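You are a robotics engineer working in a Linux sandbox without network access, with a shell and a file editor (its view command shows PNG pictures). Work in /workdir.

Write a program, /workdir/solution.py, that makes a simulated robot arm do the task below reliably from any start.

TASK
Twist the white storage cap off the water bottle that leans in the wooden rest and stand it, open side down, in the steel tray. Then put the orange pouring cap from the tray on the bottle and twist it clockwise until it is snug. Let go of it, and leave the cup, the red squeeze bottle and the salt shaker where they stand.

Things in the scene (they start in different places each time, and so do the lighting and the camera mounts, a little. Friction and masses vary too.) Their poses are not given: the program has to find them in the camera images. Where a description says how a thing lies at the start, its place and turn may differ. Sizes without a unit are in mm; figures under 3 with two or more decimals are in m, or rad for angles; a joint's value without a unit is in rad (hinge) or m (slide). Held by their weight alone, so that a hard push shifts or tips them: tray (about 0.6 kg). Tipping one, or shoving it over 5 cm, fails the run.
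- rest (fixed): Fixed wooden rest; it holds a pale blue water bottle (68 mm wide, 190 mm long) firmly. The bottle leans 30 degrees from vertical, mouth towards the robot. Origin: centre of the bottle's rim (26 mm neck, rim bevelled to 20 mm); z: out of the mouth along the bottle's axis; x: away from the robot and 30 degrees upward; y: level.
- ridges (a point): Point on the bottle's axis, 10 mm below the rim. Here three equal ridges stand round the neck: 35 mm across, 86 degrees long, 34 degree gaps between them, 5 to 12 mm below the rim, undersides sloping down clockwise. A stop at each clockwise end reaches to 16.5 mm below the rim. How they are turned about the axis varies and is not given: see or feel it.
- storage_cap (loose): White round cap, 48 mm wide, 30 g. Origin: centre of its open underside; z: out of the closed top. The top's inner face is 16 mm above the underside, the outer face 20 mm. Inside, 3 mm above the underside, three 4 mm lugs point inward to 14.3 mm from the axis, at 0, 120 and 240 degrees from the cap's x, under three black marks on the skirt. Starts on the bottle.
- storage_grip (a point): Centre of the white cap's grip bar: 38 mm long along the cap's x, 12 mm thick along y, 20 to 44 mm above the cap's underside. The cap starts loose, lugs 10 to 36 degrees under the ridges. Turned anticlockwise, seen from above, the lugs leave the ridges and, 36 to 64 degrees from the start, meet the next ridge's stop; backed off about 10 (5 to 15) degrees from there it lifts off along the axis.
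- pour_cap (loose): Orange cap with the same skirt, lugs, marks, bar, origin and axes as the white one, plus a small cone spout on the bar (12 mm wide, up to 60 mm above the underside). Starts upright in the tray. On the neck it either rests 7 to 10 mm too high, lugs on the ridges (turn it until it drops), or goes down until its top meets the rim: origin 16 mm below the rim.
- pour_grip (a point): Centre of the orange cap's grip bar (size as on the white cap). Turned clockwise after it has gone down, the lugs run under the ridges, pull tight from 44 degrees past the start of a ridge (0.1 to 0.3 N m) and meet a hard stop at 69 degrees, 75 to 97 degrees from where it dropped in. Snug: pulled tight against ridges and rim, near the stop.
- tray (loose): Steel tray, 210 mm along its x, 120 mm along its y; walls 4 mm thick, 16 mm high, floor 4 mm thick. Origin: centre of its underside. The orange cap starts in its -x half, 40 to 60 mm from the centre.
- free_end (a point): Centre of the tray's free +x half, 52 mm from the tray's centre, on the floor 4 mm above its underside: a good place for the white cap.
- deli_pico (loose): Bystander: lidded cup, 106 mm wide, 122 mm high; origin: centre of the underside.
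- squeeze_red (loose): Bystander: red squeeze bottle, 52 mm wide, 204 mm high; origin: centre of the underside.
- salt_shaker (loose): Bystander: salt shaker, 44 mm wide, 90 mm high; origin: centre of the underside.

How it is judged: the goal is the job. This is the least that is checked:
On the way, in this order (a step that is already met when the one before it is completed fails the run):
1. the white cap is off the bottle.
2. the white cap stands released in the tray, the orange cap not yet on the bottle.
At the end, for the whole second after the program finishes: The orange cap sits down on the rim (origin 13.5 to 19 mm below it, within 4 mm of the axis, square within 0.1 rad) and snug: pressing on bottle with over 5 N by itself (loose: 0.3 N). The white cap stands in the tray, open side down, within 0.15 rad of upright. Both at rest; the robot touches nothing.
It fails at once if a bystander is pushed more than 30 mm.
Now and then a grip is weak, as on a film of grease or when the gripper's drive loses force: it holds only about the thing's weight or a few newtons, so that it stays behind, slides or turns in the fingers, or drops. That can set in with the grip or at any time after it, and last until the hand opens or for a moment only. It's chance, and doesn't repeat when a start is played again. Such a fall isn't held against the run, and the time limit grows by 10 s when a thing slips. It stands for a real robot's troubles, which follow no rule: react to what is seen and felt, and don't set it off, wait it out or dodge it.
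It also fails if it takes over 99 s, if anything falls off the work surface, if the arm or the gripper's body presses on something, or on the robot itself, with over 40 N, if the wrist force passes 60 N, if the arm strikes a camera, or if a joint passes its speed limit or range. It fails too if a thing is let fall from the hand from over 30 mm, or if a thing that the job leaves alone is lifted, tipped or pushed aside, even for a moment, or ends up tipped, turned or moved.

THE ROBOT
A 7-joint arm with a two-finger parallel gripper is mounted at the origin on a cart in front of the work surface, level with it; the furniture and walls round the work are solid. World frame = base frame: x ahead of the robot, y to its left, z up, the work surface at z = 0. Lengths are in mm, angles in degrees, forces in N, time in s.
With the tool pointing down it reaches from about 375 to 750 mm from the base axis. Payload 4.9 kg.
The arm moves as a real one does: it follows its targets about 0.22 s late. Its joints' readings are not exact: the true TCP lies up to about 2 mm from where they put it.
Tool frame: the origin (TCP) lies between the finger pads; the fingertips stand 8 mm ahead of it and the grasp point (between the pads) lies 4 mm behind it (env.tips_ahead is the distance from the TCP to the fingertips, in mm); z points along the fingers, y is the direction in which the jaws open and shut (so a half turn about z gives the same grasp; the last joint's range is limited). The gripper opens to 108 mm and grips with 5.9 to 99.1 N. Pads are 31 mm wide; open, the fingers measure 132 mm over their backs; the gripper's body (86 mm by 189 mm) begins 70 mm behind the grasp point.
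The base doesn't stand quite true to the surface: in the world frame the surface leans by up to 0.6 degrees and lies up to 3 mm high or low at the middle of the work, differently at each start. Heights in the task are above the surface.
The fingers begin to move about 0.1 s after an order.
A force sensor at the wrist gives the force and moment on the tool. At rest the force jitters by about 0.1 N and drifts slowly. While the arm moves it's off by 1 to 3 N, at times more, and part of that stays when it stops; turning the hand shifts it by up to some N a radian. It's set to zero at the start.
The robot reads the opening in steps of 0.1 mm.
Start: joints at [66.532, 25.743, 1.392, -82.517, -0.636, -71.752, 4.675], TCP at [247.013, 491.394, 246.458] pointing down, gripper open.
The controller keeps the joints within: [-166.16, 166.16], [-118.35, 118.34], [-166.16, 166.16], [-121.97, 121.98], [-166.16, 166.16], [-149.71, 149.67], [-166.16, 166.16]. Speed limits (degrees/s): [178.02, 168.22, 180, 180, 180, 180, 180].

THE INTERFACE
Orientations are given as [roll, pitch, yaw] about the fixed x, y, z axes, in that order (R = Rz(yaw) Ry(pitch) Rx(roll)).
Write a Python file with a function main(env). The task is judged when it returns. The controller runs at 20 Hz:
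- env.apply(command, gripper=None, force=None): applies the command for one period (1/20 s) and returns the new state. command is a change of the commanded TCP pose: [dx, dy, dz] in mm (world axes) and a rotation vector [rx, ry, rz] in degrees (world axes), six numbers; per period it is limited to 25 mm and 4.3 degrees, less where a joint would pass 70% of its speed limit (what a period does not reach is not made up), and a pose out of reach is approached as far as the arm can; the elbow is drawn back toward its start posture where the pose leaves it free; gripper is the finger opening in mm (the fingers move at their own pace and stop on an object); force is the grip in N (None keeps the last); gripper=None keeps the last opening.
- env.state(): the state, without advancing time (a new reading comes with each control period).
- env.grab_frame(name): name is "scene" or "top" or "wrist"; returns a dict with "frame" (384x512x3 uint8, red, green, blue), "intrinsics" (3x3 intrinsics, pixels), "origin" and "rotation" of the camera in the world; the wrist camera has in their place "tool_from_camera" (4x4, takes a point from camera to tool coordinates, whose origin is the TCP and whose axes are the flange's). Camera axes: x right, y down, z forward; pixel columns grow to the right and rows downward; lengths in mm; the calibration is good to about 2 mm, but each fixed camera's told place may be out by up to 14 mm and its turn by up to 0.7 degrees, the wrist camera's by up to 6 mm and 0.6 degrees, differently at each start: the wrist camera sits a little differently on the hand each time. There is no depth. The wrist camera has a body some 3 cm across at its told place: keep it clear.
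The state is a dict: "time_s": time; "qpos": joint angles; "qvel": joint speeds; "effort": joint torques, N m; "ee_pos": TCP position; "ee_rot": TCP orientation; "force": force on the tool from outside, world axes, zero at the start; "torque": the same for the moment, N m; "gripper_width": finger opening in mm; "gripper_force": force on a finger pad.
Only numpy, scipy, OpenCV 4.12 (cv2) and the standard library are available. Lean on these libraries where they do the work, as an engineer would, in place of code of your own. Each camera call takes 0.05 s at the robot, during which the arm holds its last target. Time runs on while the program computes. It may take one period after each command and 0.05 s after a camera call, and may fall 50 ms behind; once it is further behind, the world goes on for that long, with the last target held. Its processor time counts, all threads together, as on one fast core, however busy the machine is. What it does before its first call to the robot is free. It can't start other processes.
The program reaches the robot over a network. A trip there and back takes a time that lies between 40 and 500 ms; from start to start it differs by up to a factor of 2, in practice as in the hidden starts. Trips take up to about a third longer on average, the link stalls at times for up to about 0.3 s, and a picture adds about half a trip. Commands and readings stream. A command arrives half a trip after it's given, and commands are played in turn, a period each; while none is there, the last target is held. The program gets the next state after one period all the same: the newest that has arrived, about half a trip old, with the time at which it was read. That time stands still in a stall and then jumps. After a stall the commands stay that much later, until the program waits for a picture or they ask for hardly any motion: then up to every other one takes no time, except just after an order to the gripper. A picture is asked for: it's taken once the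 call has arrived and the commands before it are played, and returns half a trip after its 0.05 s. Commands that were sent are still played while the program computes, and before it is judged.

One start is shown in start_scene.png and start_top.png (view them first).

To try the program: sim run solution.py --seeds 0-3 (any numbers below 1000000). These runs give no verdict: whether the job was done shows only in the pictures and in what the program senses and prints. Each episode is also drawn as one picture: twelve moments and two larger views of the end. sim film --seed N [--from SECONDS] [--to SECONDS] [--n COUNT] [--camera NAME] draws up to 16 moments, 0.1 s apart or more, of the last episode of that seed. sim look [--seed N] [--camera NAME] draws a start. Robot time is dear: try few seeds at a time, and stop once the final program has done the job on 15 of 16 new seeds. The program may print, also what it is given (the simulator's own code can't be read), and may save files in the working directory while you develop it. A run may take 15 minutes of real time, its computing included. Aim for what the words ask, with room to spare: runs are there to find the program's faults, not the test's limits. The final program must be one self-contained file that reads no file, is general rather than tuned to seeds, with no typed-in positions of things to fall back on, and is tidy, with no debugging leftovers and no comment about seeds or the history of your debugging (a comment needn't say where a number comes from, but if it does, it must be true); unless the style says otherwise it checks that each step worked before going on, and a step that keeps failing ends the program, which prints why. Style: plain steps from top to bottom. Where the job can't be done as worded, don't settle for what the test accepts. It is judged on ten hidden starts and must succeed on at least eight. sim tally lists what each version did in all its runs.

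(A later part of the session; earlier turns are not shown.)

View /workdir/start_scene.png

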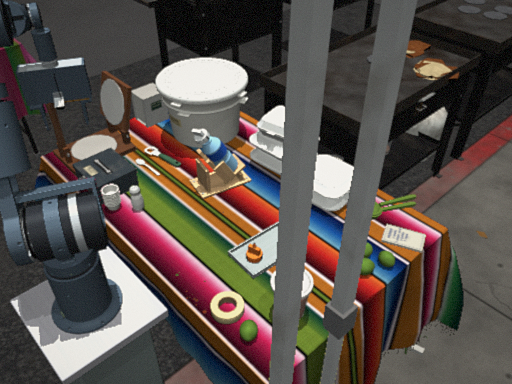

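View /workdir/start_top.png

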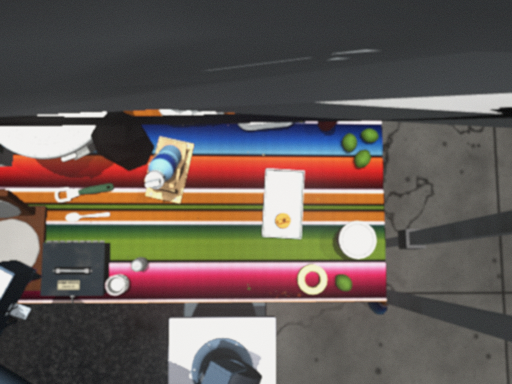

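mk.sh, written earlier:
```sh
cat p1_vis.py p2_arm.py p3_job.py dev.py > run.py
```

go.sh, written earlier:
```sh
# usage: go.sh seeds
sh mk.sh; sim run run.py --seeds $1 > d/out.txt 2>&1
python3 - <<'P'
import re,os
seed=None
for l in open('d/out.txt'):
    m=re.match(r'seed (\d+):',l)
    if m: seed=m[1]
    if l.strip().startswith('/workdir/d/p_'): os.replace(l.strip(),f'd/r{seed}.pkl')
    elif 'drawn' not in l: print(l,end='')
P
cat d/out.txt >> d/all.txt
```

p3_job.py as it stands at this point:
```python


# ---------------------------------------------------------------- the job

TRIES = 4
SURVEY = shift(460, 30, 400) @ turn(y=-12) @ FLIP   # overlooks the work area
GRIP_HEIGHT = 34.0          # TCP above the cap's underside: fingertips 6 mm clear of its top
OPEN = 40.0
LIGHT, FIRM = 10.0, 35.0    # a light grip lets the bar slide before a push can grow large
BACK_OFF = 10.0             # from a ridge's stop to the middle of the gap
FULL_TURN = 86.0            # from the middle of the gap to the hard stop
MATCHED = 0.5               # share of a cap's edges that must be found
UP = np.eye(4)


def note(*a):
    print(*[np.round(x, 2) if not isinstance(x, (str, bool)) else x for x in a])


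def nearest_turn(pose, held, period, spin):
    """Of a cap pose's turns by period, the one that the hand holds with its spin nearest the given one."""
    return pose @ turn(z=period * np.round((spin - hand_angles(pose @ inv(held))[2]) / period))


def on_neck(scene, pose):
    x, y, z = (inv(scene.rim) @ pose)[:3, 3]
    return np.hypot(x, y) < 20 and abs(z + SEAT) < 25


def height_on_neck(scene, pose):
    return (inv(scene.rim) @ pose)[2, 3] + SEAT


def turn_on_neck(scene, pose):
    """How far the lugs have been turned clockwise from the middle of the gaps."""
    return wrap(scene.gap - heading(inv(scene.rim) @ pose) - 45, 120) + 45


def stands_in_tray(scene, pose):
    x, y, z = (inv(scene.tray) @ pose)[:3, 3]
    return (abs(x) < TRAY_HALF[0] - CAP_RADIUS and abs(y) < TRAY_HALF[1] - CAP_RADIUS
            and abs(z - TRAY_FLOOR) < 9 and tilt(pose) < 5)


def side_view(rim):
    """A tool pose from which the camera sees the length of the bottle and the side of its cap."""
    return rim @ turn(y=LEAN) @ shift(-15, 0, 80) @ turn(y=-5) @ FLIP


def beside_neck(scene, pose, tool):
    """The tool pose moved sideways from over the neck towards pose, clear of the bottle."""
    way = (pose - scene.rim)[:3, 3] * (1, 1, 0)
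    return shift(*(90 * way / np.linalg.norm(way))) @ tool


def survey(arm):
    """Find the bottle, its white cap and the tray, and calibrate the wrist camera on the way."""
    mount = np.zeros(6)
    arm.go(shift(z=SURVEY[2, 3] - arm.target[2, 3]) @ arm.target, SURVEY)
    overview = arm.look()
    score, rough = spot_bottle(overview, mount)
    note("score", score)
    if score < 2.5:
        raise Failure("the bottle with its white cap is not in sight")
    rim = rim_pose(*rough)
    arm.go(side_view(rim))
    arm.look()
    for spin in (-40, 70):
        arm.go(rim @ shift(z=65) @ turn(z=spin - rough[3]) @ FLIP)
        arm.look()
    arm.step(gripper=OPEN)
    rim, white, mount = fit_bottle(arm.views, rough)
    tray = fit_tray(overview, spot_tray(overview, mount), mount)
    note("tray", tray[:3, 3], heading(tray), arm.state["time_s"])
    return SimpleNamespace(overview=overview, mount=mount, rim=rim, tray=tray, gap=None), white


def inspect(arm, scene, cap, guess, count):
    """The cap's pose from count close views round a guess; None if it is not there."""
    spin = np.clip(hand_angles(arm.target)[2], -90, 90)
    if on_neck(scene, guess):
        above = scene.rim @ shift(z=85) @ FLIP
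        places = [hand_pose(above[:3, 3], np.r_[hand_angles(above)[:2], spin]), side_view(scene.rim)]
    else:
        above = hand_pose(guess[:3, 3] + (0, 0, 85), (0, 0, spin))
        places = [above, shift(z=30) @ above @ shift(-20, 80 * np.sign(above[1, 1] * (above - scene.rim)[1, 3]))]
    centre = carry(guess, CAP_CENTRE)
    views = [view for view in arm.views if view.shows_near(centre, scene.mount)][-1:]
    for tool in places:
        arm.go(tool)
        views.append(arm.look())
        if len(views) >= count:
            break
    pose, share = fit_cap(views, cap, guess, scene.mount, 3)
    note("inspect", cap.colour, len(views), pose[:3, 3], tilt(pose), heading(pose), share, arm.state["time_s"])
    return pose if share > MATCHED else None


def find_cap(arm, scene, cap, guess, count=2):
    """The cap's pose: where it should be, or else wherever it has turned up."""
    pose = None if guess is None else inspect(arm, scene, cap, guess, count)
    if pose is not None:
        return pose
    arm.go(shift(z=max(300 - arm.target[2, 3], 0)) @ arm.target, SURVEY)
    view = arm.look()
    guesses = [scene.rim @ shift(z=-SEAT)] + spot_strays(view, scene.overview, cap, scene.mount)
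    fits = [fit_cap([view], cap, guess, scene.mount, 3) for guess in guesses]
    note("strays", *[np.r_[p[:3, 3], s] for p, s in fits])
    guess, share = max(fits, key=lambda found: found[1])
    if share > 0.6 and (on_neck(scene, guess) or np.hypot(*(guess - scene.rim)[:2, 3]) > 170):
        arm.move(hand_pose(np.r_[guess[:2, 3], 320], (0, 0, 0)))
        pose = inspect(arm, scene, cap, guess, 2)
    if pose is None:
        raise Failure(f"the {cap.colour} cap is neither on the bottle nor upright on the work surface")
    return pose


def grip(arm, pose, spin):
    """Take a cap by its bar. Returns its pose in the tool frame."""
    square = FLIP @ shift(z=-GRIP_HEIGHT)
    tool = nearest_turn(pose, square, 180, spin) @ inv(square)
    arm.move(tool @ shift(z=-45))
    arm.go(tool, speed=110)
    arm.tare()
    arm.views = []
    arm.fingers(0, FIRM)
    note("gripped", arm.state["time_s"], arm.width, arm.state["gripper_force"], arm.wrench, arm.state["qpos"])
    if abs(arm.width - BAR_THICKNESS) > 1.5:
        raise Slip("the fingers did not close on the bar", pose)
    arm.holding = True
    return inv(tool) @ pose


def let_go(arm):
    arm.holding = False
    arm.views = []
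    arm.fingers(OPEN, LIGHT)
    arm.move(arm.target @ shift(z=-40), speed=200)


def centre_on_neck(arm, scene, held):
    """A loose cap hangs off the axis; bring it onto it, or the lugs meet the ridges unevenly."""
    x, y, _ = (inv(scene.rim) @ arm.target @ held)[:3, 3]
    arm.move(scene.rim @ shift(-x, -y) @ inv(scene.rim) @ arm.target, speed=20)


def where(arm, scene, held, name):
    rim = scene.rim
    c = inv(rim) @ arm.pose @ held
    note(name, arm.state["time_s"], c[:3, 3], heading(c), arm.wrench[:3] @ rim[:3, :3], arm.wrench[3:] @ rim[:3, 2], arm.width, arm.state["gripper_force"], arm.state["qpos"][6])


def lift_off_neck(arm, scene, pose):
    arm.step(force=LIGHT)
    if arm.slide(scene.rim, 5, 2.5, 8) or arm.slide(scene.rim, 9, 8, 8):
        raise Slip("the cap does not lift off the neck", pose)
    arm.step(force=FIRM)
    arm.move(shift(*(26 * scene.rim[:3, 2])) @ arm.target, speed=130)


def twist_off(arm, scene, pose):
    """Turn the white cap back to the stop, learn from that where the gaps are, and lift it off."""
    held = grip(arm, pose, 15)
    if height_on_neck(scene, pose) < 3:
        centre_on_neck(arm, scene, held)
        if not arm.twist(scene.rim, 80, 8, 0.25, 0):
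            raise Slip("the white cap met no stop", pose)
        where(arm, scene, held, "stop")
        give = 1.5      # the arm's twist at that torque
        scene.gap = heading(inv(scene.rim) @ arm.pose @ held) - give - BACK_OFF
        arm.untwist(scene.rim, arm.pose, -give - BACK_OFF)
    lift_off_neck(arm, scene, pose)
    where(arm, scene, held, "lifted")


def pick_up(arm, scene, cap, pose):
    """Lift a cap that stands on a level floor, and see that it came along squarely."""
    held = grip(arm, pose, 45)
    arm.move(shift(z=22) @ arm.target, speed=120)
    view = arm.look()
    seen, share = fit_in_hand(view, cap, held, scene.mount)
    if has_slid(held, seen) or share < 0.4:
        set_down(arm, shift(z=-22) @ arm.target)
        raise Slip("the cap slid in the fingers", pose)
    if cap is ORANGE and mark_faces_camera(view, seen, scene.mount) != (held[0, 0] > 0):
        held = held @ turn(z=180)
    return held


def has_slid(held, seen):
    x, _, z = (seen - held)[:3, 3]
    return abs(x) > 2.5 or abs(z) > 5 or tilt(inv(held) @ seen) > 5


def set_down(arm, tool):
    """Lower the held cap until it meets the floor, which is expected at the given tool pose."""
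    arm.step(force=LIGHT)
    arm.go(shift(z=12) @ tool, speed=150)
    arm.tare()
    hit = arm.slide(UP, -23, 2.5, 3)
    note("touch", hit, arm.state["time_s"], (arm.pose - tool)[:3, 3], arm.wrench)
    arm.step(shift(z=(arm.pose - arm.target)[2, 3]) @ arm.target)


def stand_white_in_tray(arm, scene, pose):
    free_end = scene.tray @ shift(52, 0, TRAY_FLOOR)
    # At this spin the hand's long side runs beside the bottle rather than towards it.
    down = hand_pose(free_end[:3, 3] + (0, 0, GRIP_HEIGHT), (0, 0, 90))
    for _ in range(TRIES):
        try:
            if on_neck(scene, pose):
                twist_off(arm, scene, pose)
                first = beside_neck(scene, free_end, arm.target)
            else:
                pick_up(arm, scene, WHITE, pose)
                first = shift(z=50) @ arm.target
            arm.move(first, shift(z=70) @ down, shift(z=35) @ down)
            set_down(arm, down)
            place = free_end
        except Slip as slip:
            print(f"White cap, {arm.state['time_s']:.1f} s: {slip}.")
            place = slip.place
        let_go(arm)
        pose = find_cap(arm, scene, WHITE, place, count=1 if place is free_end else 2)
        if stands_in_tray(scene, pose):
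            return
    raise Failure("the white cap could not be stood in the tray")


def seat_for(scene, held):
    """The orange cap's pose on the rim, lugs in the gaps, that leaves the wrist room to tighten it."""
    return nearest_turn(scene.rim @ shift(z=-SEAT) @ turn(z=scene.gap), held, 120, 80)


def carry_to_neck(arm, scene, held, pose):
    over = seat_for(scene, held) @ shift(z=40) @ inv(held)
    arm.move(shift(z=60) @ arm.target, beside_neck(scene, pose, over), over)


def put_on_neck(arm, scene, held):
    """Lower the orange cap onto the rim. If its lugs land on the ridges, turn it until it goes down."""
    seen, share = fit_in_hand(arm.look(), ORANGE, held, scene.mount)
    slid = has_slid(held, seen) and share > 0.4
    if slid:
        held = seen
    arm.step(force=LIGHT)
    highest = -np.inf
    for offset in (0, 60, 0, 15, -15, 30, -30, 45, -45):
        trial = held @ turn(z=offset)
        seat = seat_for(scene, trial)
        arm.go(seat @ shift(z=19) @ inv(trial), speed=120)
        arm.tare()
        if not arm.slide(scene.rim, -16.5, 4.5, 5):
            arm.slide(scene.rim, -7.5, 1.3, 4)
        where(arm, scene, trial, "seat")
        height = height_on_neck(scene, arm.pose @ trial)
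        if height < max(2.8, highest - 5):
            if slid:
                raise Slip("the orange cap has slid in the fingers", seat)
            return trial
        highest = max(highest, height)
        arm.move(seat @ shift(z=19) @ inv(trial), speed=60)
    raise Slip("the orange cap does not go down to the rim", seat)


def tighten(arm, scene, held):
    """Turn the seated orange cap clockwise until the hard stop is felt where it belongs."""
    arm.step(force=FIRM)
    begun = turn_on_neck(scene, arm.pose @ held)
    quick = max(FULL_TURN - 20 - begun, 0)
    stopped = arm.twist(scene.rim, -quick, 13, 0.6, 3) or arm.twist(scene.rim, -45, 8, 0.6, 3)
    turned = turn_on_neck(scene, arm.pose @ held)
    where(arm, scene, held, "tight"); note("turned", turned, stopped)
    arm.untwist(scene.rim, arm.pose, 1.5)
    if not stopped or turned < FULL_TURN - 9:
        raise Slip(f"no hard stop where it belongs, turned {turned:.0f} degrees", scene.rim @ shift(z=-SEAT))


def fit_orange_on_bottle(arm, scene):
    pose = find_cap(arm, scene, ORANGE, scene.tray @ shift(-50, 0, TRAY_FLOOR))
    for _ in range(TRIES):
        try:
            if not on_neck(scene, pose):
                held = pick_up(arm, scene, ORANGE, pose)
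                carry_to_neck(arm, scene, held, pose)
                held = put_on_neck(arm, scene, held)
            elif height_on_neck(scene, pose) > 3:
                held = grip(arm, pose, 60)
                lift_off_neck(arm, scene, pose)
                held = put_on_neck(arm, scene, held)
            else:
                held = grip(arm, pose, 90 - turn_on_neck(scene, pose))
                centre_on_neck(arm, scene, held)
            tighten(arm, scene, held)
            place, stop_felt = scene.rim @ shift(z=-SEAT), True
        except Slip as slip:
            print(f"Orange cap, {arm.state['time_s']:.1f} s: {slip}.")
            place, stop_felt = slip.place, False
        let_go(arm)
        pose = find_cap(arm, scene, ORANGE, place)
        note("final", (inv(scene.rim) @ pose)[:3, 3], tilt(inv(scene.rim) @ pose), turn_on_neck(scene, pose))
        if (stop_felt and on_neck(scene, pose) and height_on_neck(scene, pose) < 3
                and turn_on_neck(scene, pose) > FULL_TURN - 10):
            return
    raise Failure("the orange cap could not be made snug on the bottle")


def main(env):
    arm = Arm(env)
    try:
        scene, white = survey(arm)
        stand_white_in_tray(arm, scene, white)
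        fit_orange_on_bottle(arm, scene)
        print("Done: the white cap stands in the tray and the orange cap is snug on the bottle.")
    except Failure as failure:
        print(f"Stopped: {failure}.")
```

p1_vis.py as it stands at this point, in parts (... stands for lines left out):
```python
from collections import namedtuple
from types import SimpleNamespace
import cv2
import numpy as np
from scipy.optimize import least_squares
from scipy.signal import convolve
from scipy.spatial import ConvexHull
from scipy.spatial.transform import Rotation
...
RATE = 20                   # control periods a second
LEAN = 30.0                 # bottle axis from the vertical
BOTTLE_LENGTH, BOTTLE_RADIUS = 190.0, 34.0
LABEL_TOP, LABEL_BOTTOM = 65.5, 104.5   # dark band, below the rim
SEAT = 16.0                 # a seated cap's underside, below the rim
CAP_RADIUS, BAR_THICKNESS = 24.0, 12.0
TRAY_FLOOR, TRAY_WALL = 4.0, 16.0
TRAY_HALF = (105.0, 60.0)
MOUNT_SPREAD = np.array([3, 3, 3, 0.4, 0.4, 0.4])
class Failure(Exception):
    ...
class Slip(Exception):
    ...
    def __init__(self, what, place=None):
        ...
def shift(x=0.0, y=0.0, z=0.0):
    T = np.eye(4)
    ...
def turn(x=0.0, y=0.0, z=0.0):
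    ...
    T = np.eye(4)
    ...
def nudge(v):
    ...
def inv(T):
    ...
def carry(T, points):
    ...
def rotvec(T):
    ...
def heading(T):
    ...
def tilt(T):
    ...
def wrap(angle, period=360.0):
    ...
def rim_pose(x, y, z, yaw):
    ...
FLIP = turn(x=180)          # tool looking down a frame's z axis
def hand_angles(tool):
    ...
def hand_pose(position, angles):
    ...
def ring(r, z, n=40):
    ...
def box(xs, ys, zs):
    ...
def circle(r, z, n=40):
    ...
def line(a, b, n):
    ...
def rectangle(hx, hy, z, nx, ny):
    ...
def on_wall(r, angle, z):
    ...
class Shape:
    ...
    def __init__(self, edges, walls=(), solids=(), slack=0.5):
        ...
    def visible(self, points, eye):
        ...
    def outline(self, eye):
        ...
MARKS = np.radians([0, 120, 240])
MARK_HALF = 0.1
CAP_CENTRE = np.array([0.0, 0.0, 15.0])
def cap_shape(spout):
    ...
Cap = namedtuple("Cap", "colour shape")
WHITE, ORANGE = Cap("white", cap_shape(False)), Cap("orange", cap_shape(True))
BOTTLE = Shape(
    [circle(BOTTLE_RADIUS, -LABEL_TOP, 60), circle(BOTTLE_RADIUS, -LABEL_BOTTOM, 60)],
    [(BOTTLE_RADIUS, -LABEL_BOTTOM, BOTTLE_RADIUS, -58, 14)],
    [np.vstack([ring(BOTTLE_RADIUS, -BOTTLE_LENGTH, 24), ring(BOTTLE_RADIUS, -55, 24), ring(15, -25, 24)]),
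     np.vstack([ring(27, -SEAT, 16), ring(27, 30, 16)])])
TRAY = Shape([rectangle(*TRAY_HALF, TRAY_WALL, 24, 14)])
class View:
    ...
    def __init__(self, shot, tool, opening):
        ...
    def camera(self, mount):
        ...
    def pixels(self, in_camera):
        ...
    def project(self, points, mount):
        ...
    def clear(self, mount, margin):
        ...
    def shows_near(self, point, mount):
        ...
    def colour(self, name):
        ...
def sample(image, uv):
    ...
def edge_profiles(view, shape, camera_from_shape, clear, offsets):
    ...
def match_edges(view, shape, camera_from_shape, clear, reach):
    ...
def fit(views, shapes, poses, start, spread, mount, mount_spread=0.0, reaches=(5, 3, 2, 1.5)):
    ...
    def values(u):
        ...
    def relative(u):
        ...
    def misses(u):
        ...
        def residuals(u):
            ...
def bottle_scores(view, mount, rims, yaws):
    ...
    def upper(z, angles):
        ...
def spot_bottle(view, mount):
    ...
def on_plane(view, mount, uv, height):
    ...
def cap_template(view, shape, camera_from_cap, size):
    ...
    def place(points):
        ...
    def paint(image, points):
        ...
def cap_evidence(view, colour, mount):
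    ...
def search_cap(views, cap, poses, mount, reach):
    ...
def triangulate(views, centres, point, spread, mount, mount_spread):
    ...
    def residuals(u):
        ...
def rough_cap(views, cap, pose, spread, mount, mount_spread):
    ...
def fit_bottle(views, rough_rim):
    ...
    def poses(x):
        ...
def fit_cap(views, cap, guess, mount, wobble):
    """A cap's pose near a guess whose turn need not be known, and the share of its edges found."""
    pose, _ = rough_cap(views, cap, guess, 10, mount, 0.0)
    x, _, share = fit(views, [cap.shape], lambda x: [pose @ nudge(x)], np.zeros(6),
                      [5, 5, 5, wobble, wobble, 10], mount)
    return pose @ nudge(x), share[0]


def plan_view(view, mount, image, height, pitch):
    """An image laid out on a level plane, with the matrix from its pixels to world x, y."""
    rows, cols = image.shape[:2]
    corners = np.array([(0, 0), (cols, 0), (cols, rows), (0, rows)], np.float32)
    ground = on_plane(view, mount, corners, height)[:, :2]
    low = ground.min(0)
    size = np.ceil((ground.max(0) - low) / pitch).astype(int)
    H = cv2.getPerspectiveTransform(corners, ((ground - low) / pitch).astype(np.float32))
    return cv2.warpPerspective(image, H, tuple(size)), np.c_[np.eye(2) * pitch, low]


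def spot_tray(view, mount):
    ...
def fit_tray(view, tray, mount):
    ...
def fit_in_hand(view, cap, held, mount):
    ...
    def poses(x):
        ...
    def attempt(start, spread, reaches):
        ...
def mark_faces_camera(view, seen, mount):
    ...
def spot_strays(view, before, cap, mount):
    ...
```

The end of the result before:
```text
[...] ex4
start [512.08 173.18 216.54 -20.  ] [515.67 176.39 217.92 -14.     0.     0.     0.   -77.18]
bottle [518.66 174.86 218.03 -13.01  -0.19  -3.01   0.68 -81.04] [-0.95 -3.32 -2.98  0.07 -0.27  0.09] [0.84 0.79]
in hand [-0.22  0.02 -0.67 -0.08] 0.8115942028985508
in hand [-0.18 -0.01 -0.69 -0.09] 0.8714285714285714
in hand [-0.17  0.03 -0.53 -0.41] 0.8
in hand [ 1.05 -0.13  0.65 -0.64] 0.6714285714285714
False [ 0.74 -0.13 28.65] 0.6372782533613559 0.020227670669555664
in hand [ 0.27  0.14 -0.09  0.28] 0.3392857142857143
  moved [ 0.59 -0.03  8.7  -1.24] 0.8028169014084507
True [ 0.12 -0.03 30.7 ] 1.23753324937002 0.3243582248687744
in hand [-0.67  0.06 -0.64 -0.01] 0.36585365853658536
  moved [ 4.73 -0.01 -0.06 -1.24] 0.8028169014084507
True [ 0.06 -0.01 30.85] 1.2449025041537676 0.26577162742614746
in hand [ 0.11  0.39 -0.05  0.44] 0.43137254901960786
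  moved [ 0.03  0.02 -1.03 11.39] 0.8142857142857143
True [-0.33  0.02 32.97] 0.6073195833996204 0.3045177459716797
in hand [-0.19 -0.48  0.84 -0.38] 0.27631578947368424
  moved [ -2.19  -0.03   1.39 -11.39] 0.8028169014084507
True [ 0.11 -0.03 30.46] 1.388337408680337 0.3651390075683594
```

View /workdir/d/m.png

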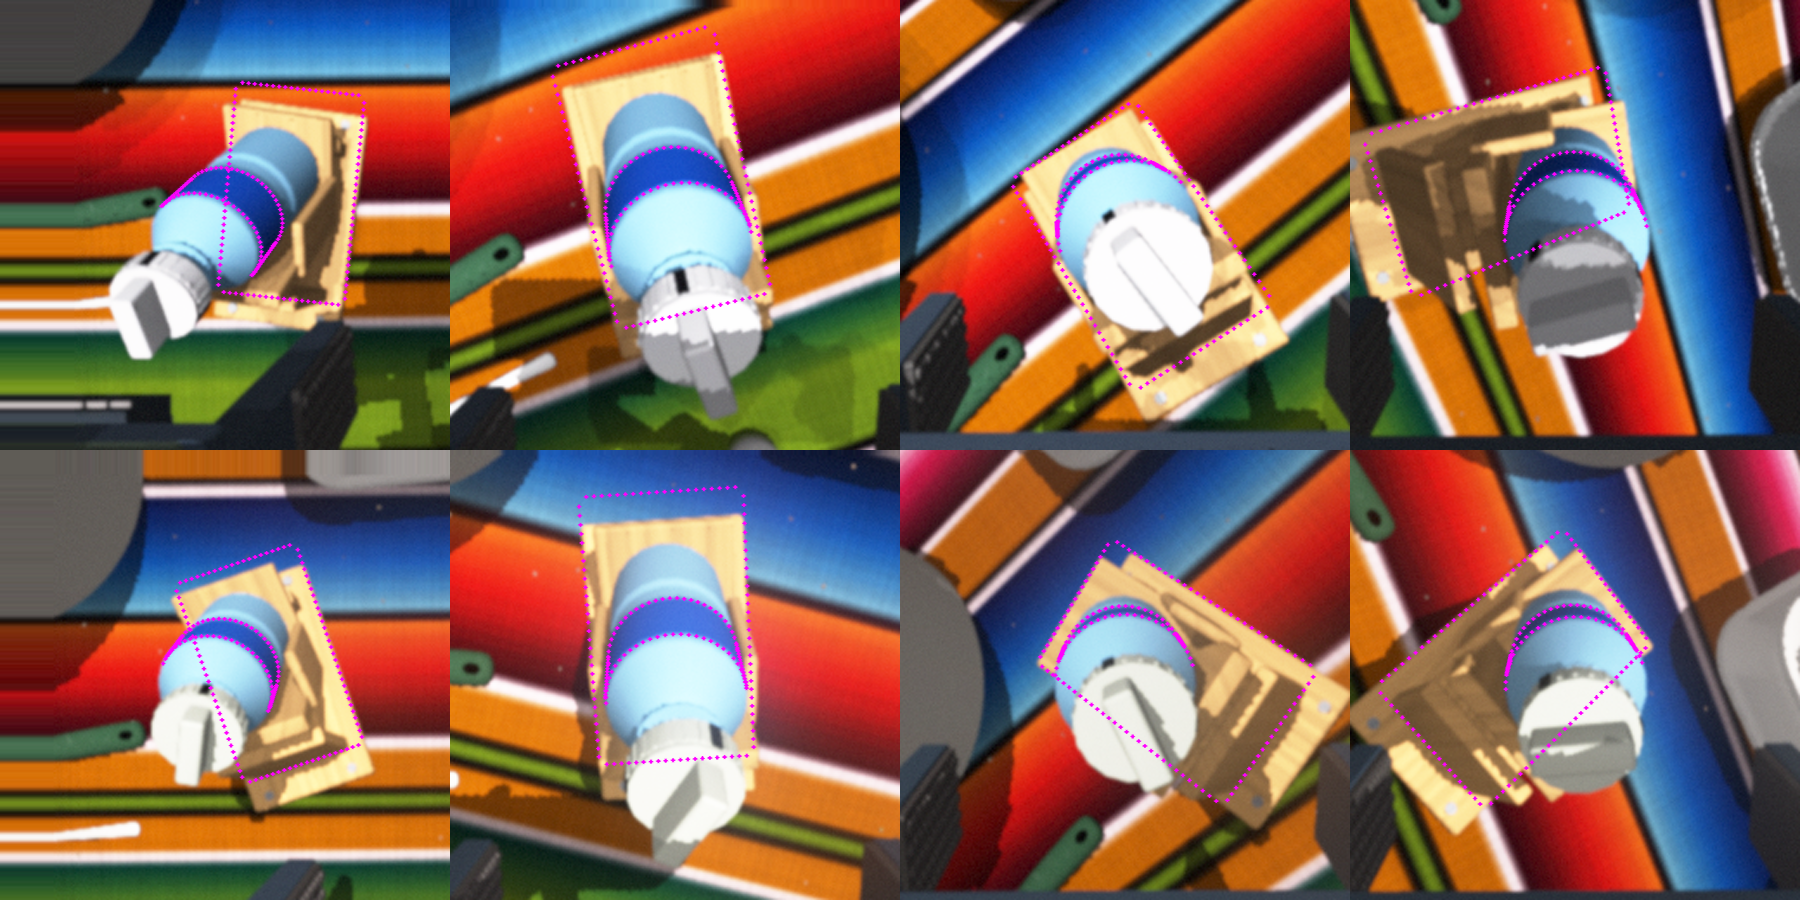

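```bash
cd /workdir; python3 - <<'E'
s=open('p3_job.py').read()
s=s.replace("shift(460, 30, 400)","shift(455, 45, 420)")
s=s.replace('''    score, rough = spot_bottle(overview, mount)
    note("score", score)
    if score < 2.5:
        raise Failure("the bottle with its white cap is not in sight")
''','''    rough = spot_bottle(overview, mount)
''')
s=s.replace('''def survey(arm):''','''def clearance(scene, tool):
    """About how far the hand stays from the bottle and its rest, coming straight down to a pose."""
    level = shift(z=-scene.rim[2, 3]) @ scene.rim @ turn(y=LEAN)
    obstacle = np.vstack([carry(level, box((-40, 150), (-55, 55), (0, 15))),
                          carry(scene.rim, box((-45, 45), (-45, 45), (-BOTTLE_LENGTH, -70))),
                          carry(scene.rim, ring(18, 0, 8))])
    planes = ConvexHull(obstacle).equations
    hand = np.vstack([box((-16, 16), (-32, 32), (8,)),
                      box((-43, 0, 43), np.linspace(-95, 95, 7), (-74,)),
                      box((60, 95), (-25, 10), (-165,))])
    points = np.vstack([carry(shift(z=dz) @ tool, hand) for dz in range(0, 200, 20)])
    return (points @ planes[:, :3].T + planes[:, 3]).max(1).min()


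def survey(arm):''')
a=s.index("def inspect(");b=s.index("def let_go")
s=s[:a]+'''def inspect(arm, scene, cap, guess, count):
    """The cap's pose from count close views round a guess; None if it is not there."""
    spin = np.clip(hand_angles(arm.target)[2], -90, 90)
    if on_neck(scene, guess):
        above = scene.rim @ shift(z=85) @ FLIP
        places = [hand_pose(above[:3, 3], np.r_[hand_angles(above)[:2], spin]), side_view(scene.rim)]
    else:
        above = hand_pose(guess[:3, 3] + (0, 0, 85), (0, 0, spin))
        places = [above, above @ shift(-20, 80 * np.sign(above[:2, 1] @ (above - scene.rim)[:2, 3]), -30)]
        while min(clearance(scene, tool) for tool in places) < 15:
            places = [shift(z=20) @ tool for tool in places]
    views = [view for view in arm.views if view.shows_near(carry(guess, CAP_CENTRE), scene.mount)][-1:]
    for tool in places:
        arm.go(tool)
        views.append(arm.look())
        if len(views) >= count:
            break
    pose, share = fit_cap(views, cap, guess, scene.mount, 5)
    note("inspect", cap.colour, len(views), pose[:3, 3], tilt(pose), heading(pose), share, arm.state["time_s"])
    return pose if share > MATCHED else None


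def find_cap(arm, scene, cap, guess, count=2):
    """The cap's pose: where it should be, or else wherever it has turned up."""
    pose = None if guess is None else inspect(arm, scene, cap, guess, count)
    if pose is not None:
        return pose
    arm.go(shift(z=max(300 - arm.target[2, 3], 0)) @ arm.target, SURVEY)
    view = arm.look()
    guesses = [scene.rim @ shift(z=-SEAT), scene.tray @ ORANGE_START, scene.tray @ FREE_END,
               *spot_strays(view, scene.overview, cap, scene.mount)]
    fits = [fit_cap([view], cap, guess, scene.mount, 3) for guess in guesses]
    note("strays", *[np.r_[p[:3, 3], s] for p, s in fits])
    guess, share = max(fits, key=lambda found: found[1] * colour_share(view, cap, found[0], scene.mount))
    if share > MATCHED and colour_share(view, cap, guess, scene.mount) > 0.7:
        arm.move(hand_pose(np.r_[guess[:2, 3], 320], (0, 0, 0)))
        pose = inspect(arm, scene, cap, guess, 2)
    if pose is None:
        raise Failure(f"the {cap.colour} cap is neither on the bottle nor upright on the work surface")
    return pose


def grip(arm, pose, tool):
    """Take a cap by its bar. Returns its pose in the tool frame."""
    arm.go(tool, speed=110)
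    arm.tare()
    arm.views = []
    arm.fingers(0, FIRM)
    note("gripped", arm.state["time_s"], arm.width, arm.state["gripper_force"], arm.wrench, arm.state["qpos"])
    if abs(arm.width - BAR_THICKNESS) > 1.5:
        raise Slip("the fingers did not close on the bar", pose)
    arm.holding = True
    return inv(tool) @ pose


def grip_on_neck(arm, scene, pose, spin):
    """Take a cap that is on the neck and bring it square onto the axis: a loose cap hangs
    askew, and its lugs would meet the ridges unevenly."""
    on_rim = inv(scene.rim) @ pose
    if tilt(on_rim) < 3:
        pose = scene.rim @ shift(*on_rim[:3, 3]) @ turn(z=heading(on_rim))
    tool = nearest_turn(pose, SQUARE, 180, spin) @ inv(SQUARE)
    arm.move(tool @ shift(z=-45))
    held = grip(arm, pose, tool)
    arm.move(scene.rim @ shift(z=on_rim[2, 3]) @ turn(z=heading(on_rim)) @ inv(held), speed=20, spin=20)
    return held


'''+s[b:]
a=s.index("def centre_on_neck");b=s.index("def where")
s=s[:a]+s[b:]
s=s.replace('''    held = grip(arm, pose, 15)
''','''    held = grip_on_neck(arm, scene, pose, 15)
''').replace("        centre_on_neck(arm, scene, held)\n        if not","        if not")
a=s.index("def pick_up");b=s.index("def set_down")
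s=s[:a]+'''def pick_up(arm, scene, cap, pose):
    """Lift a cap that stands in the tray or on the surface, and see that it came along squarely."""
    tools = [nearest_turn(pose, SQUARE, 180, 25) @ turn(z=end) @ inv(SQUARE) for end in (0, 180)]
    tools = [tool for tool in tools if clearance(scene, tool) > 3 and abs(hand_angles(tool)[2]) < 135]
    if not tools:
        raise Failure(f"the {cap.colour} cap is too near the rest for the hand to reach it")
    before = tools[0] @ shift(z=-45)
    arm.move(shift(z=max((arm.target - before)[2, 3] - 10, 0)) @ before, before)
    held = grip(arm, pose, tools[0])
    arm.move(shift(z=22) @ arm.target, speed=120)
    view = arm.look()
    seen, slid = fit_in_hand(view, cap, held, scene.mount)
    if slid:
        set_down(arm, tools[0])
        raise Slip("the cap slid in the fingers", pose)
    if cap is ORANGE and mark_faces_camera(view, seen, scene.mount) != (held[0, 0] > 0):
        held = held @ turn(z=180)
    return held


def risen(arm, scene):
    """The tool pose straight above the present one from which the hand can swing away."""
    near_bottle = np.hypot(*(arm.target - scene.rim)[:2, 3]) < 190
    return shift(z=230 if near_bottle else 60) @ arm.target


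'''+s[b:]
s=s.replace("first = shift(z=50) @ arm.target","first = risen(arm, scene)")
s=s.replace("scene.tray @ shift(52, 0, TRAY_FLOOR)","scene.tray @ FREE_END").replace("scene.tray @ shift(-50, 0, TRAY_FLOOR)","scene.tray @ ORANGE_START")
s=s.replace("UP = np.eye(4)\n","UP = np.eye(4)\nSQUARE = FLIP @ shift(z=-GRIP_HEIGHT)               # a squarely held cap in the tool frame\nFREE_END, ORANGE_START = shift(52, 0, TRAY_FLOOR), shift(-50, 0, TRAY_FLOOR)\n")
s=s.replace("arm.move(shift(z=60) @ arm.target, beside_neck","arm.move(risen(arm, scene), beside_neck")
s=s.replace('''    seen, share = fit_in_hand(arm.look(), ORANGE, held, scene.mount)
    slid = has_slid(held, seen) and share > 0.4
    if slid:
        held = seen
    arm.step(force=LIGHT)
''','''    arm.step(force=LIGHT)
    arm.move(seat_for(scene, held) @ shift(z=22) @ inv(held), speed=120)
    seen, slid = fit_in_hand(arm.look(), ORANGE, held, scene.mount)
    if slid:
        held = seen
''')
s=s.replace("held = grip(arm, pose, 60)","held = grip_on_neck(arm, scene, pose, 60)")
s=s.replace('''                held = grip(arm, pose, 90 - turn_on_neck(scene, pose))
                centre_on_neck(arm, scene, held)
''','''                held = grip_on_neck(arm, scene, pose, 80 - turn_on_neck(scene, pose))
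                arm.slide(scene.rim, -3, 0.7, 4)
''')
open('p3_job.py','w').write(s)
s=open('p1_vis.py').read()
s=s.replace('''def plan_view(''','''def colour_share(view, cap, pose, mount):
    """How much of the top of a cap at this pose shows the cap's colour."""
    return sample(view.colour(cap.colour), view.project(carry(pose, ring(17, 20, 12)), mount)).mean()


def plan_view(''')
open('p1_vis.py','w').write(s)
E
cat > drop.py <<'E'


import random
_s2=Arm.step; D=dict(n=0,at=None,done=set(),open=0)
def step2(s,*a,**k):
    if s.holding and D.get('scene') is not None:
        sc=D['scene']; which=D['which']
        d=np.hypot(*(s.target-sc.rim)[:2,3]); D0=np.hypot(*(sc.tray-sc.rim)[:2,3])
        fr=d/D0; lim=D.setdefault('lim'+which,random.Random(_t.time()).uniform(.2,.85))
        if which not in D['done'] and s.target[2,3]>75 and (fr>lim if which=='w' else fr<lim):
            D['done'].add(which); D['open']=5; print('DROP',which,round(s.state['time_s'],1),round(lim,2),s.target[:3,3]); k=dict(gripper=14)
        elif D['open']:
            D['open']-=1
            if not D['open']: k=dict(gripper=0)
    _s2(s,*a,**k)
Arm.step=step2
_w=stand_white_in_tray; _o=fit_orange_on_bottle
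def stand_white_in_tray(arm,scene,pose):
    D.update(scene=scene,which='w')
    try: _w(arm,scene,pose)
    except Failure as f:
        print('WHITE FAILED',f); arm.go(shift(z=max(300-arm.target[2,3],0))@arm.target); arm.go(hand_pose(np.r_[scene.tray[:2,3],200],(0,0,0)))
def fit_orange_on_bottle(arm,scene):
    D.update(which='o'); _o(arm,scene)
E
sed -i 's/^cat p1_vis.py p2_arm.py p3_job.py dev.py/cat p1_vis.py p2_arm.py p3_job.py dev.py $HOOK/' mk.sh
HOOK=drop.py sh go.sh 7,10,11,12 | grep -v -e 'score' -e printed -e start -e mark
```

```text
seed 7: ran (77.2 s, 7.11 s of it while the program computed)
  peaks (forces smoothed over 0.04 s; joint_speed as a share of its limit): {'wrist_N': 19.25, 'joint_speed': 0.69}
    bottle [471.67 236.5  221.66  -7.79  -0.38  -1.3    0.13   5.77] [ 2.17  0.1  -0.49  0.09 -0.28  0.86] [0.86 0.81]
    tray [ 475.98 -116.23    0.  ] 1.82 12.29
    gripped 17.27 11.86 34.98 [ 0.23 -0.05 -0.73  0.01  0.04 -0.  ] [  64.03   15.98  -20.48 -114.73  -32.58  -35.64   71.54]
    stop 20.92 [  0.42  -0.21 -16.  ] 63.84 [ 1.1  -0.8   1.76] -0.3 11.86 35.01 15.92
    lifted 23.51 [ 0.   -0.61  1.74] 52.32 [-0.53  0.19 -1.13] 0.0 11.86 34.98 25.37
    DROP w 24.0 0.39 [471.46  96.83 238.13]
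    White cap, 24.7 s: the cap has left the fingers.
    strays [480.41 258.3  218.63   0.35] [ 402.44 -146.55   19.16    0.22] [556.35 -75.89  -1.74   0.21] [460.23  81.37   5.62   0.85] [ 397.99 -153.4     2.33    0.27] [289.65 227.89  14.66   0.  ]
    inspect white 2 [462.37  81.91   3.74] 0.75 55.57 0.84 35.44
    gripped 39.36 11.86 35.0 [ 0.11  0.27  0.17  0.01 -0.02  0.  ] [  13.99   32.82    0.72 -111.22    0.12  -35.39  -41.07]
    White cap, 40.1 s: the cap has left the fingers.
    strays [480.1  257.8  218.75   0.37] [ 398.31 -147.9    18.58    0.29] [ 555.76 -143.68   16.52    0.33] [460.01  81.01   5.39   0.9 ] [ 397.06 -153.68    2.65    0.23] [288.88 231.99  16.27   0.  ]
    inspect white 2 [462.09  81.94   3.51] 0.59 54.93 0.85 49.73
    gripped 53.58 11.86 35.0 [-0.15  0.14  0.22  0.01 -0.   -0.  ] [  14.04   32.88    0.78 -111.18   -0.09  -35.51  -40.17]
    in hand [ 0.1   0.23 -0.34 -0.22] 0.74
    touch True 59.78 [ 0.12 -0.08  2.23] [-0.86  0.09  8.29  0.2   0.11  0.01]
    inspect white 1 [ 528.24 -114.77    6.59] 0.61 89.69 0.87 62.42
    inspect orange 2 [ 438.66 -108.37    5.24] 0.89 86.29 0.77 64.39
    gripped 67.57 11.86 34.99 [-0.29 -0.1   0.36  0.01  0.04  0.02] [  -6.47   32.54   -4.12 -112.39    5.25  -34.9  -100.53]
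    in hand [ 0.05  0.23 -0.37 -0.01] 0.8
    DROP o 69.1 0.55 [435.8   45.39 210.57]
    Orange cap, 69.7 s: the cap has left the fingers.
    strays [502.48 265.23 222.9    0.35] [376.79 -82.91   6.29   0.  ] [506.54 -59.75  -7.43   0.25] [444.1  134.41   0.66   0.37] [501.26 368.39  10.9    0.32] [500.89 360.85  23.08   0.34]
    Stopped: the orange cap is neither on the bottle nor upright on the work surface.
seed 10: ran (86.33 s, 8.95 s of it while the program computed)
  peaks (forces smoothed over 0.04 s; joint_speed as a share of its limit): {'wrist_N': 13.96, 'joint_speed': 0.68}
    bottle [513.58  91.77 219.01 -10.94  -0.15  -0.84   0.45  10.7 ] [ 2.3  -1.52 -3.87  0.11  0.29  0.39] [0.97 0.83]
    tray [ 508.46 -168.91    0.  ] 16.05 11.64
    gripped 16.55 11.86 34.99 [-0.11  0.05 -0.05 -0.    0.06 -0.  ] [  45.15   12.52  -21.47 -118.85  -28.38  -27.45   48.18]
    stop 20.1 [  0.53   0.1  -15.97] 67.14 [ 1.07 -1.35 -0.16] -0.45 11.86 35.04 -6.22
    lifted 22.66 [-0.07 -0.87  5.31] 55.63 [-0.21 -0.48 -0.68] -0.02 11.86 34.99 3.4
    DROP w 23.2 0.5 [519.52 -43.74 217.51]
    White cap, 23.9 s: the cap has left the fingers.
    strays [536.58 128.44 215.03   0.39] [ 484.04 -141.37   -8.82    0.11] [ 547.74 -119.49   -6.72    0.13] [ 413.48 -157.66    1.1     0.35] [322.19 274.08   3.74   0.45] [770.91  53.63   5.45   0.53]
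    WHITE FAILED the white cap is neither on the bottle nor upright on the work surface
    inspect orange 2 [ 451.15 -178.7     3.53] 0.39 87.56 0.85 36.98
    gripped 41.09 11.86 34.95 [-0.01  0.16  2.47  0.02  0.03 -0.  ] [ -19.74   33.43    4.13 -109.53   -4.2   -36.83 -100.5 ]
    in hand [ 0.57 -0.24  0.36  0.84] 0.71
    Orange cap, 42.3 s: the cap has left the fingers.
    strays [489.11  69.31 208.59   0.39] [ 449.88 -179.88    2.8     0.84] [ 615.62 -101.79    0.21    0.28] [464.73  86.6    2.83   0.31] [ 449.85 -180.29    1.74    0.85]
    inspect orange 2 [ 448.99 -178.39    4.24] 0.27 87.71 0.83 51.46
    final [-118.4  -277.5  -179.61] 29.94 78.05
    gripped 55.75 11.86 34.96 [ 0.04  0.14  1.84  0.04  0.04 -0.01] [ -19.56   33.32    3.75 -109.63   -3.71  -36.93 -101.17]
    in hand [ 0.76 -0.26  0.58  0.78] 0.74
    Orange cap, 56.9 s: the cap has left the fingers.
    strays [489.26  69.35 209.16   0.37] [ 447.61 -179.74    2.06    0.91] [616.82 -98.71   0.12   0.19] [ 447.17 -180.66   -0.24    0.86] [464.57  86.6    3.07   0.34]
    inspect orange 2 [ 446.88 -177.97    4.49] 0.21 87.67 0.84 66.87
    final [-120.13 -277.49 -178.31] 29.96 78.13
    gripped 71.03 11.86 34.96 [ 0.06  0.39  3.06  0.08  0.06 -0.01] [ -19.61   33.16    3.68 -109.9    -3.47  -36.83 -101.42]
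    in hand [-1.14 -0.15 -1.16 -0.19] 0.72
    DROP o 72.8 0.56 [459.23 -37.03 232.  ]
    Orange cap, 73.4 s: the cap has left the fingers.
    strays [480.77  67.74 203.83   0.3 ] [ 513.67 -229.61   28.33    0.33] [ 615.22 -100.47    0.      0.31] [411.71  52.48  -0.28   0.6 ] [475.92  63.59   3.54   0.43]
    inspect orange 2 [413.11  54.22   8.56] 10.25 72.51 0.28 83.88
    Stopped: the orange cap is neither on the bottle nor upright on the work surface.
seed 11: ran (85.23 s, 8.14 s of it while the program computed)
  peaks (forces smoothed over 0.04 s; joint_speed as a share of its limit): {'wrist_N': 16.46, 'joint_speed': 0.68}
    bottle [461.89 204.79 213.79 -17.38  -0.4   -3.15  -0.55 -64.6 ] [-0.74 -2.84 -3.88  0.13 -0.6   0.3 ] [0.84 0.72]
    tray [ 475.82 -214.44    0.  ] 11.42 12.19
    gripped 18.08 11.86 34.91 [ 1.2  -0.21  0.14 -0.05 -0.27  0.02] [  58.8    14.37  -14.06 -117.85  -38.09  -40.    -24.53]
    stop 22.92 [ -0.11  -0.68 -16.19] -12.77 [ 0.68 -2.59  0.35] -0.37 11.86 34.94 -76.84
    lifted 26.38 [-0.18 -0.02 -2.68] -24.24 [-0.11 -0.09 -0.31] 0.01 11.86 34.98 -67.48
    DROP w 27.3 0.57 [489.37 -48.02 182.04]
    White cap, 28.2 s: the cap has left the fingers.
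    strays [508.16 184.1  193.19   0.36] [ 474.81 -236.42    8.4     0.23] [ 559.69 -220.32   14.76    0.34] [ 470.68 -115.59    5.6     0.82] [ 389.94 -192.42    4.1     0.37] [771.15  56.12   2.94   0.5 ]
    inspect white 2 [ 471.6  -117.3    -0.61] 1.02 -33.53 0.73 39.88
    gripped 43.88 11.86 34.92 [-0.07  0.19  0.87  0.1  -0.   -0.  ] [  -3.69   37.13   -7.09 -105.09    5.57  -38.79   19.75]
    in hand [ 0.09 -0.27 -0.2   0.18] 0.77
    touch True 50.88 [-0.07  0.06  0.12] [-0.68  0.46  3.01  0.11  0.1   0.  ]
    inspect white 1 [ 526.92 -204.67    2.08] 1.28 90.12 0.78 53.58
    inspect orange 2 [ 431.34 -224.82    1.88] 0.25 20.26 0.84 55.88
    gripped 60.01 11.86 35.0 [ 0.13 -0.1   0.14  0.    0.01 -0.  ] [ -15.88   37.26   -9.83 -104.95    9.36  -38.34  -51.36]
    in hand [ 1.55 -0.18  1.74  0.33] 0.62
    Orange cap, 61.4 s: the cap has left the fingers.
    strays [496.67 230.9  213.44   0.29] [ 428.64 -224.09    1.15    0.74] [ 509.21 -153.11  -15.99    0.27] [504.61 342.23  15.66   0.34] [779.23 212.09   8.36   0.55]
    inspect orange 2 [ 430.98 -223.74    0.82] 1.09 19.95 0.8 70.97
    final [ -22.81 -418.2  -233.53] 29.41 54.44
    gripped 74.7 11.86 34.94 [-0.14  0.05  2.    0.15  0.01 -0.01] [ -20.78   34.79   -2.3  -108.47    1.59  -35.7   -43.91]
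    in hand [-0.28 -0.01 -0.89 -0.4 ] 0.84
    DROP o 76.9 0.23 [428.21 115.41 256.47]
    Orange cap, 77.6 s: the cap has left the fingers.
    strays [496.69 231.21 213.04   0.3 ] [ 365.34 -170.59   -6.02    0.42] [ 509.17 -153.16  -16.37    0.27] [ 350.12 -162.8     1.43    0.36] [512.81 321.84   9.39   0.26]
    Stopped: the orange cap is neither on the bottle nor upright on the work surface.
seed 12: ran (78.64 s, 6.33 s of it while the program computed)
  peaks (forces smoothed over 0.04 s; joint_speed as a share of its limit): {'wrist_N': 27.13, 'joint_speed': 0.62}
    bottle [461.1  217.46 217.64 -10.55  -0.63  -3.32   0.26 -66.24] [-1.08  1.37  2.89 -0.03  0.26  0.44] [0.84 0.78]
    tray [ 474.31 -219.27    0.  ] -2.59 12.38
    gripped 17.02 11.86 34.88 [ 1.2   0.02  0.29 -0.02 -0.3   0.02] [  59.55   13.03  -14.72 -118.98  -38.31  -36.78  -28.69]
    stop 20.76 [ -0.03  -0.32 -15.92] -15.33 [ 0.74 -0.97 -0.45] -0.39 11.86 34.91 -79.92
    lifted 23.46 [-0.02 -0.7   0.53] -26.84 [-0.04  0.26 -0.96] 0.01 11.86 34.93 -70.52
    DROP w 24.1 0.39 [466.46  40.76 225.79]
    White cap, 24.8 s: the cap has left the fingers.
    strays [481.53 244.25 215.     0.36] [ 386.19 -159.08   -9.97    0.23] [ 529.56 -189.41   -8.93    0.14] [341.42 239.82   1.62   0.52] [ 390.24 -153.95    4.23    0.32] [ 388.89 -165.89  -13.62    0.35]
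    WHITE FAILED the white cap is neither on the bottle nor upright on the work surface
    inspect orange 2 [ 425.57 -205.75    4.89] 1.19 -56.05 0.88 36.17
    gripped 40.45 11.86 34.99 [ 0.   -0.02  0.09 -0.    0.03 -0.01] [ -13.04   35.61  -10.67 -108.04    9.86  -36.1    26.41]
    in hand [ 0.31 -0.05 -0.03 -0.22] 0.83
    DROP o 42.6 0.59 [424.77 -31.34 196.25]
    Orange cap, 43.2 s: the cap has left the fingers.
    strays [496.69 244.77 218.73   0.34] [ 449.41 -165.69  -15.86    0.25] [ 504.59 -170.41  -17.01    0.25] [505.74  38.59   2.63   0.78] [503.14 346.99  13.58   0.32] [ 501.32 -315.35    1.38    0.37]
    inspect orange 2 [507.43  40.     1.39] 0.77 -19.9 0.88 53.01
    final [ -43.04 -165.98 -225.84] 29.97 103.94
    gripped 56.67 11.86 35.0 [-0.04  0.28  0.38  0.    0.    0.01] [  13.72   37.9    -6.22 -102.54    5.1   -39.33   24.78]
    in hand [-0.19 -0.05  0.46  0.06] 0.84
    in hand [-0.1  -0.04 -0.32 -0.36] 0.85
    seat 66.39 [ -0.06   0.05 -18.81] 93.18 [-1.29 -0.57  7.38] -0.0 11.98 10.0 -9.54
    tight 70.78 [ -0.33   0.05 -18.92] 5.22 [-0.41  0.68  6.16] 0.73 11.86 35.08 67.85
    turned 87.95 True
    inspect orange 2 [469.32 215.89 201.73] 30.15 -2.8 0.82 76.61
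    final [ -0.91  -0.05 -17.95] 0.48 86.46
    Done: the white cap stands in the tray and the orange cap is snug on the bottle.
4 run
```

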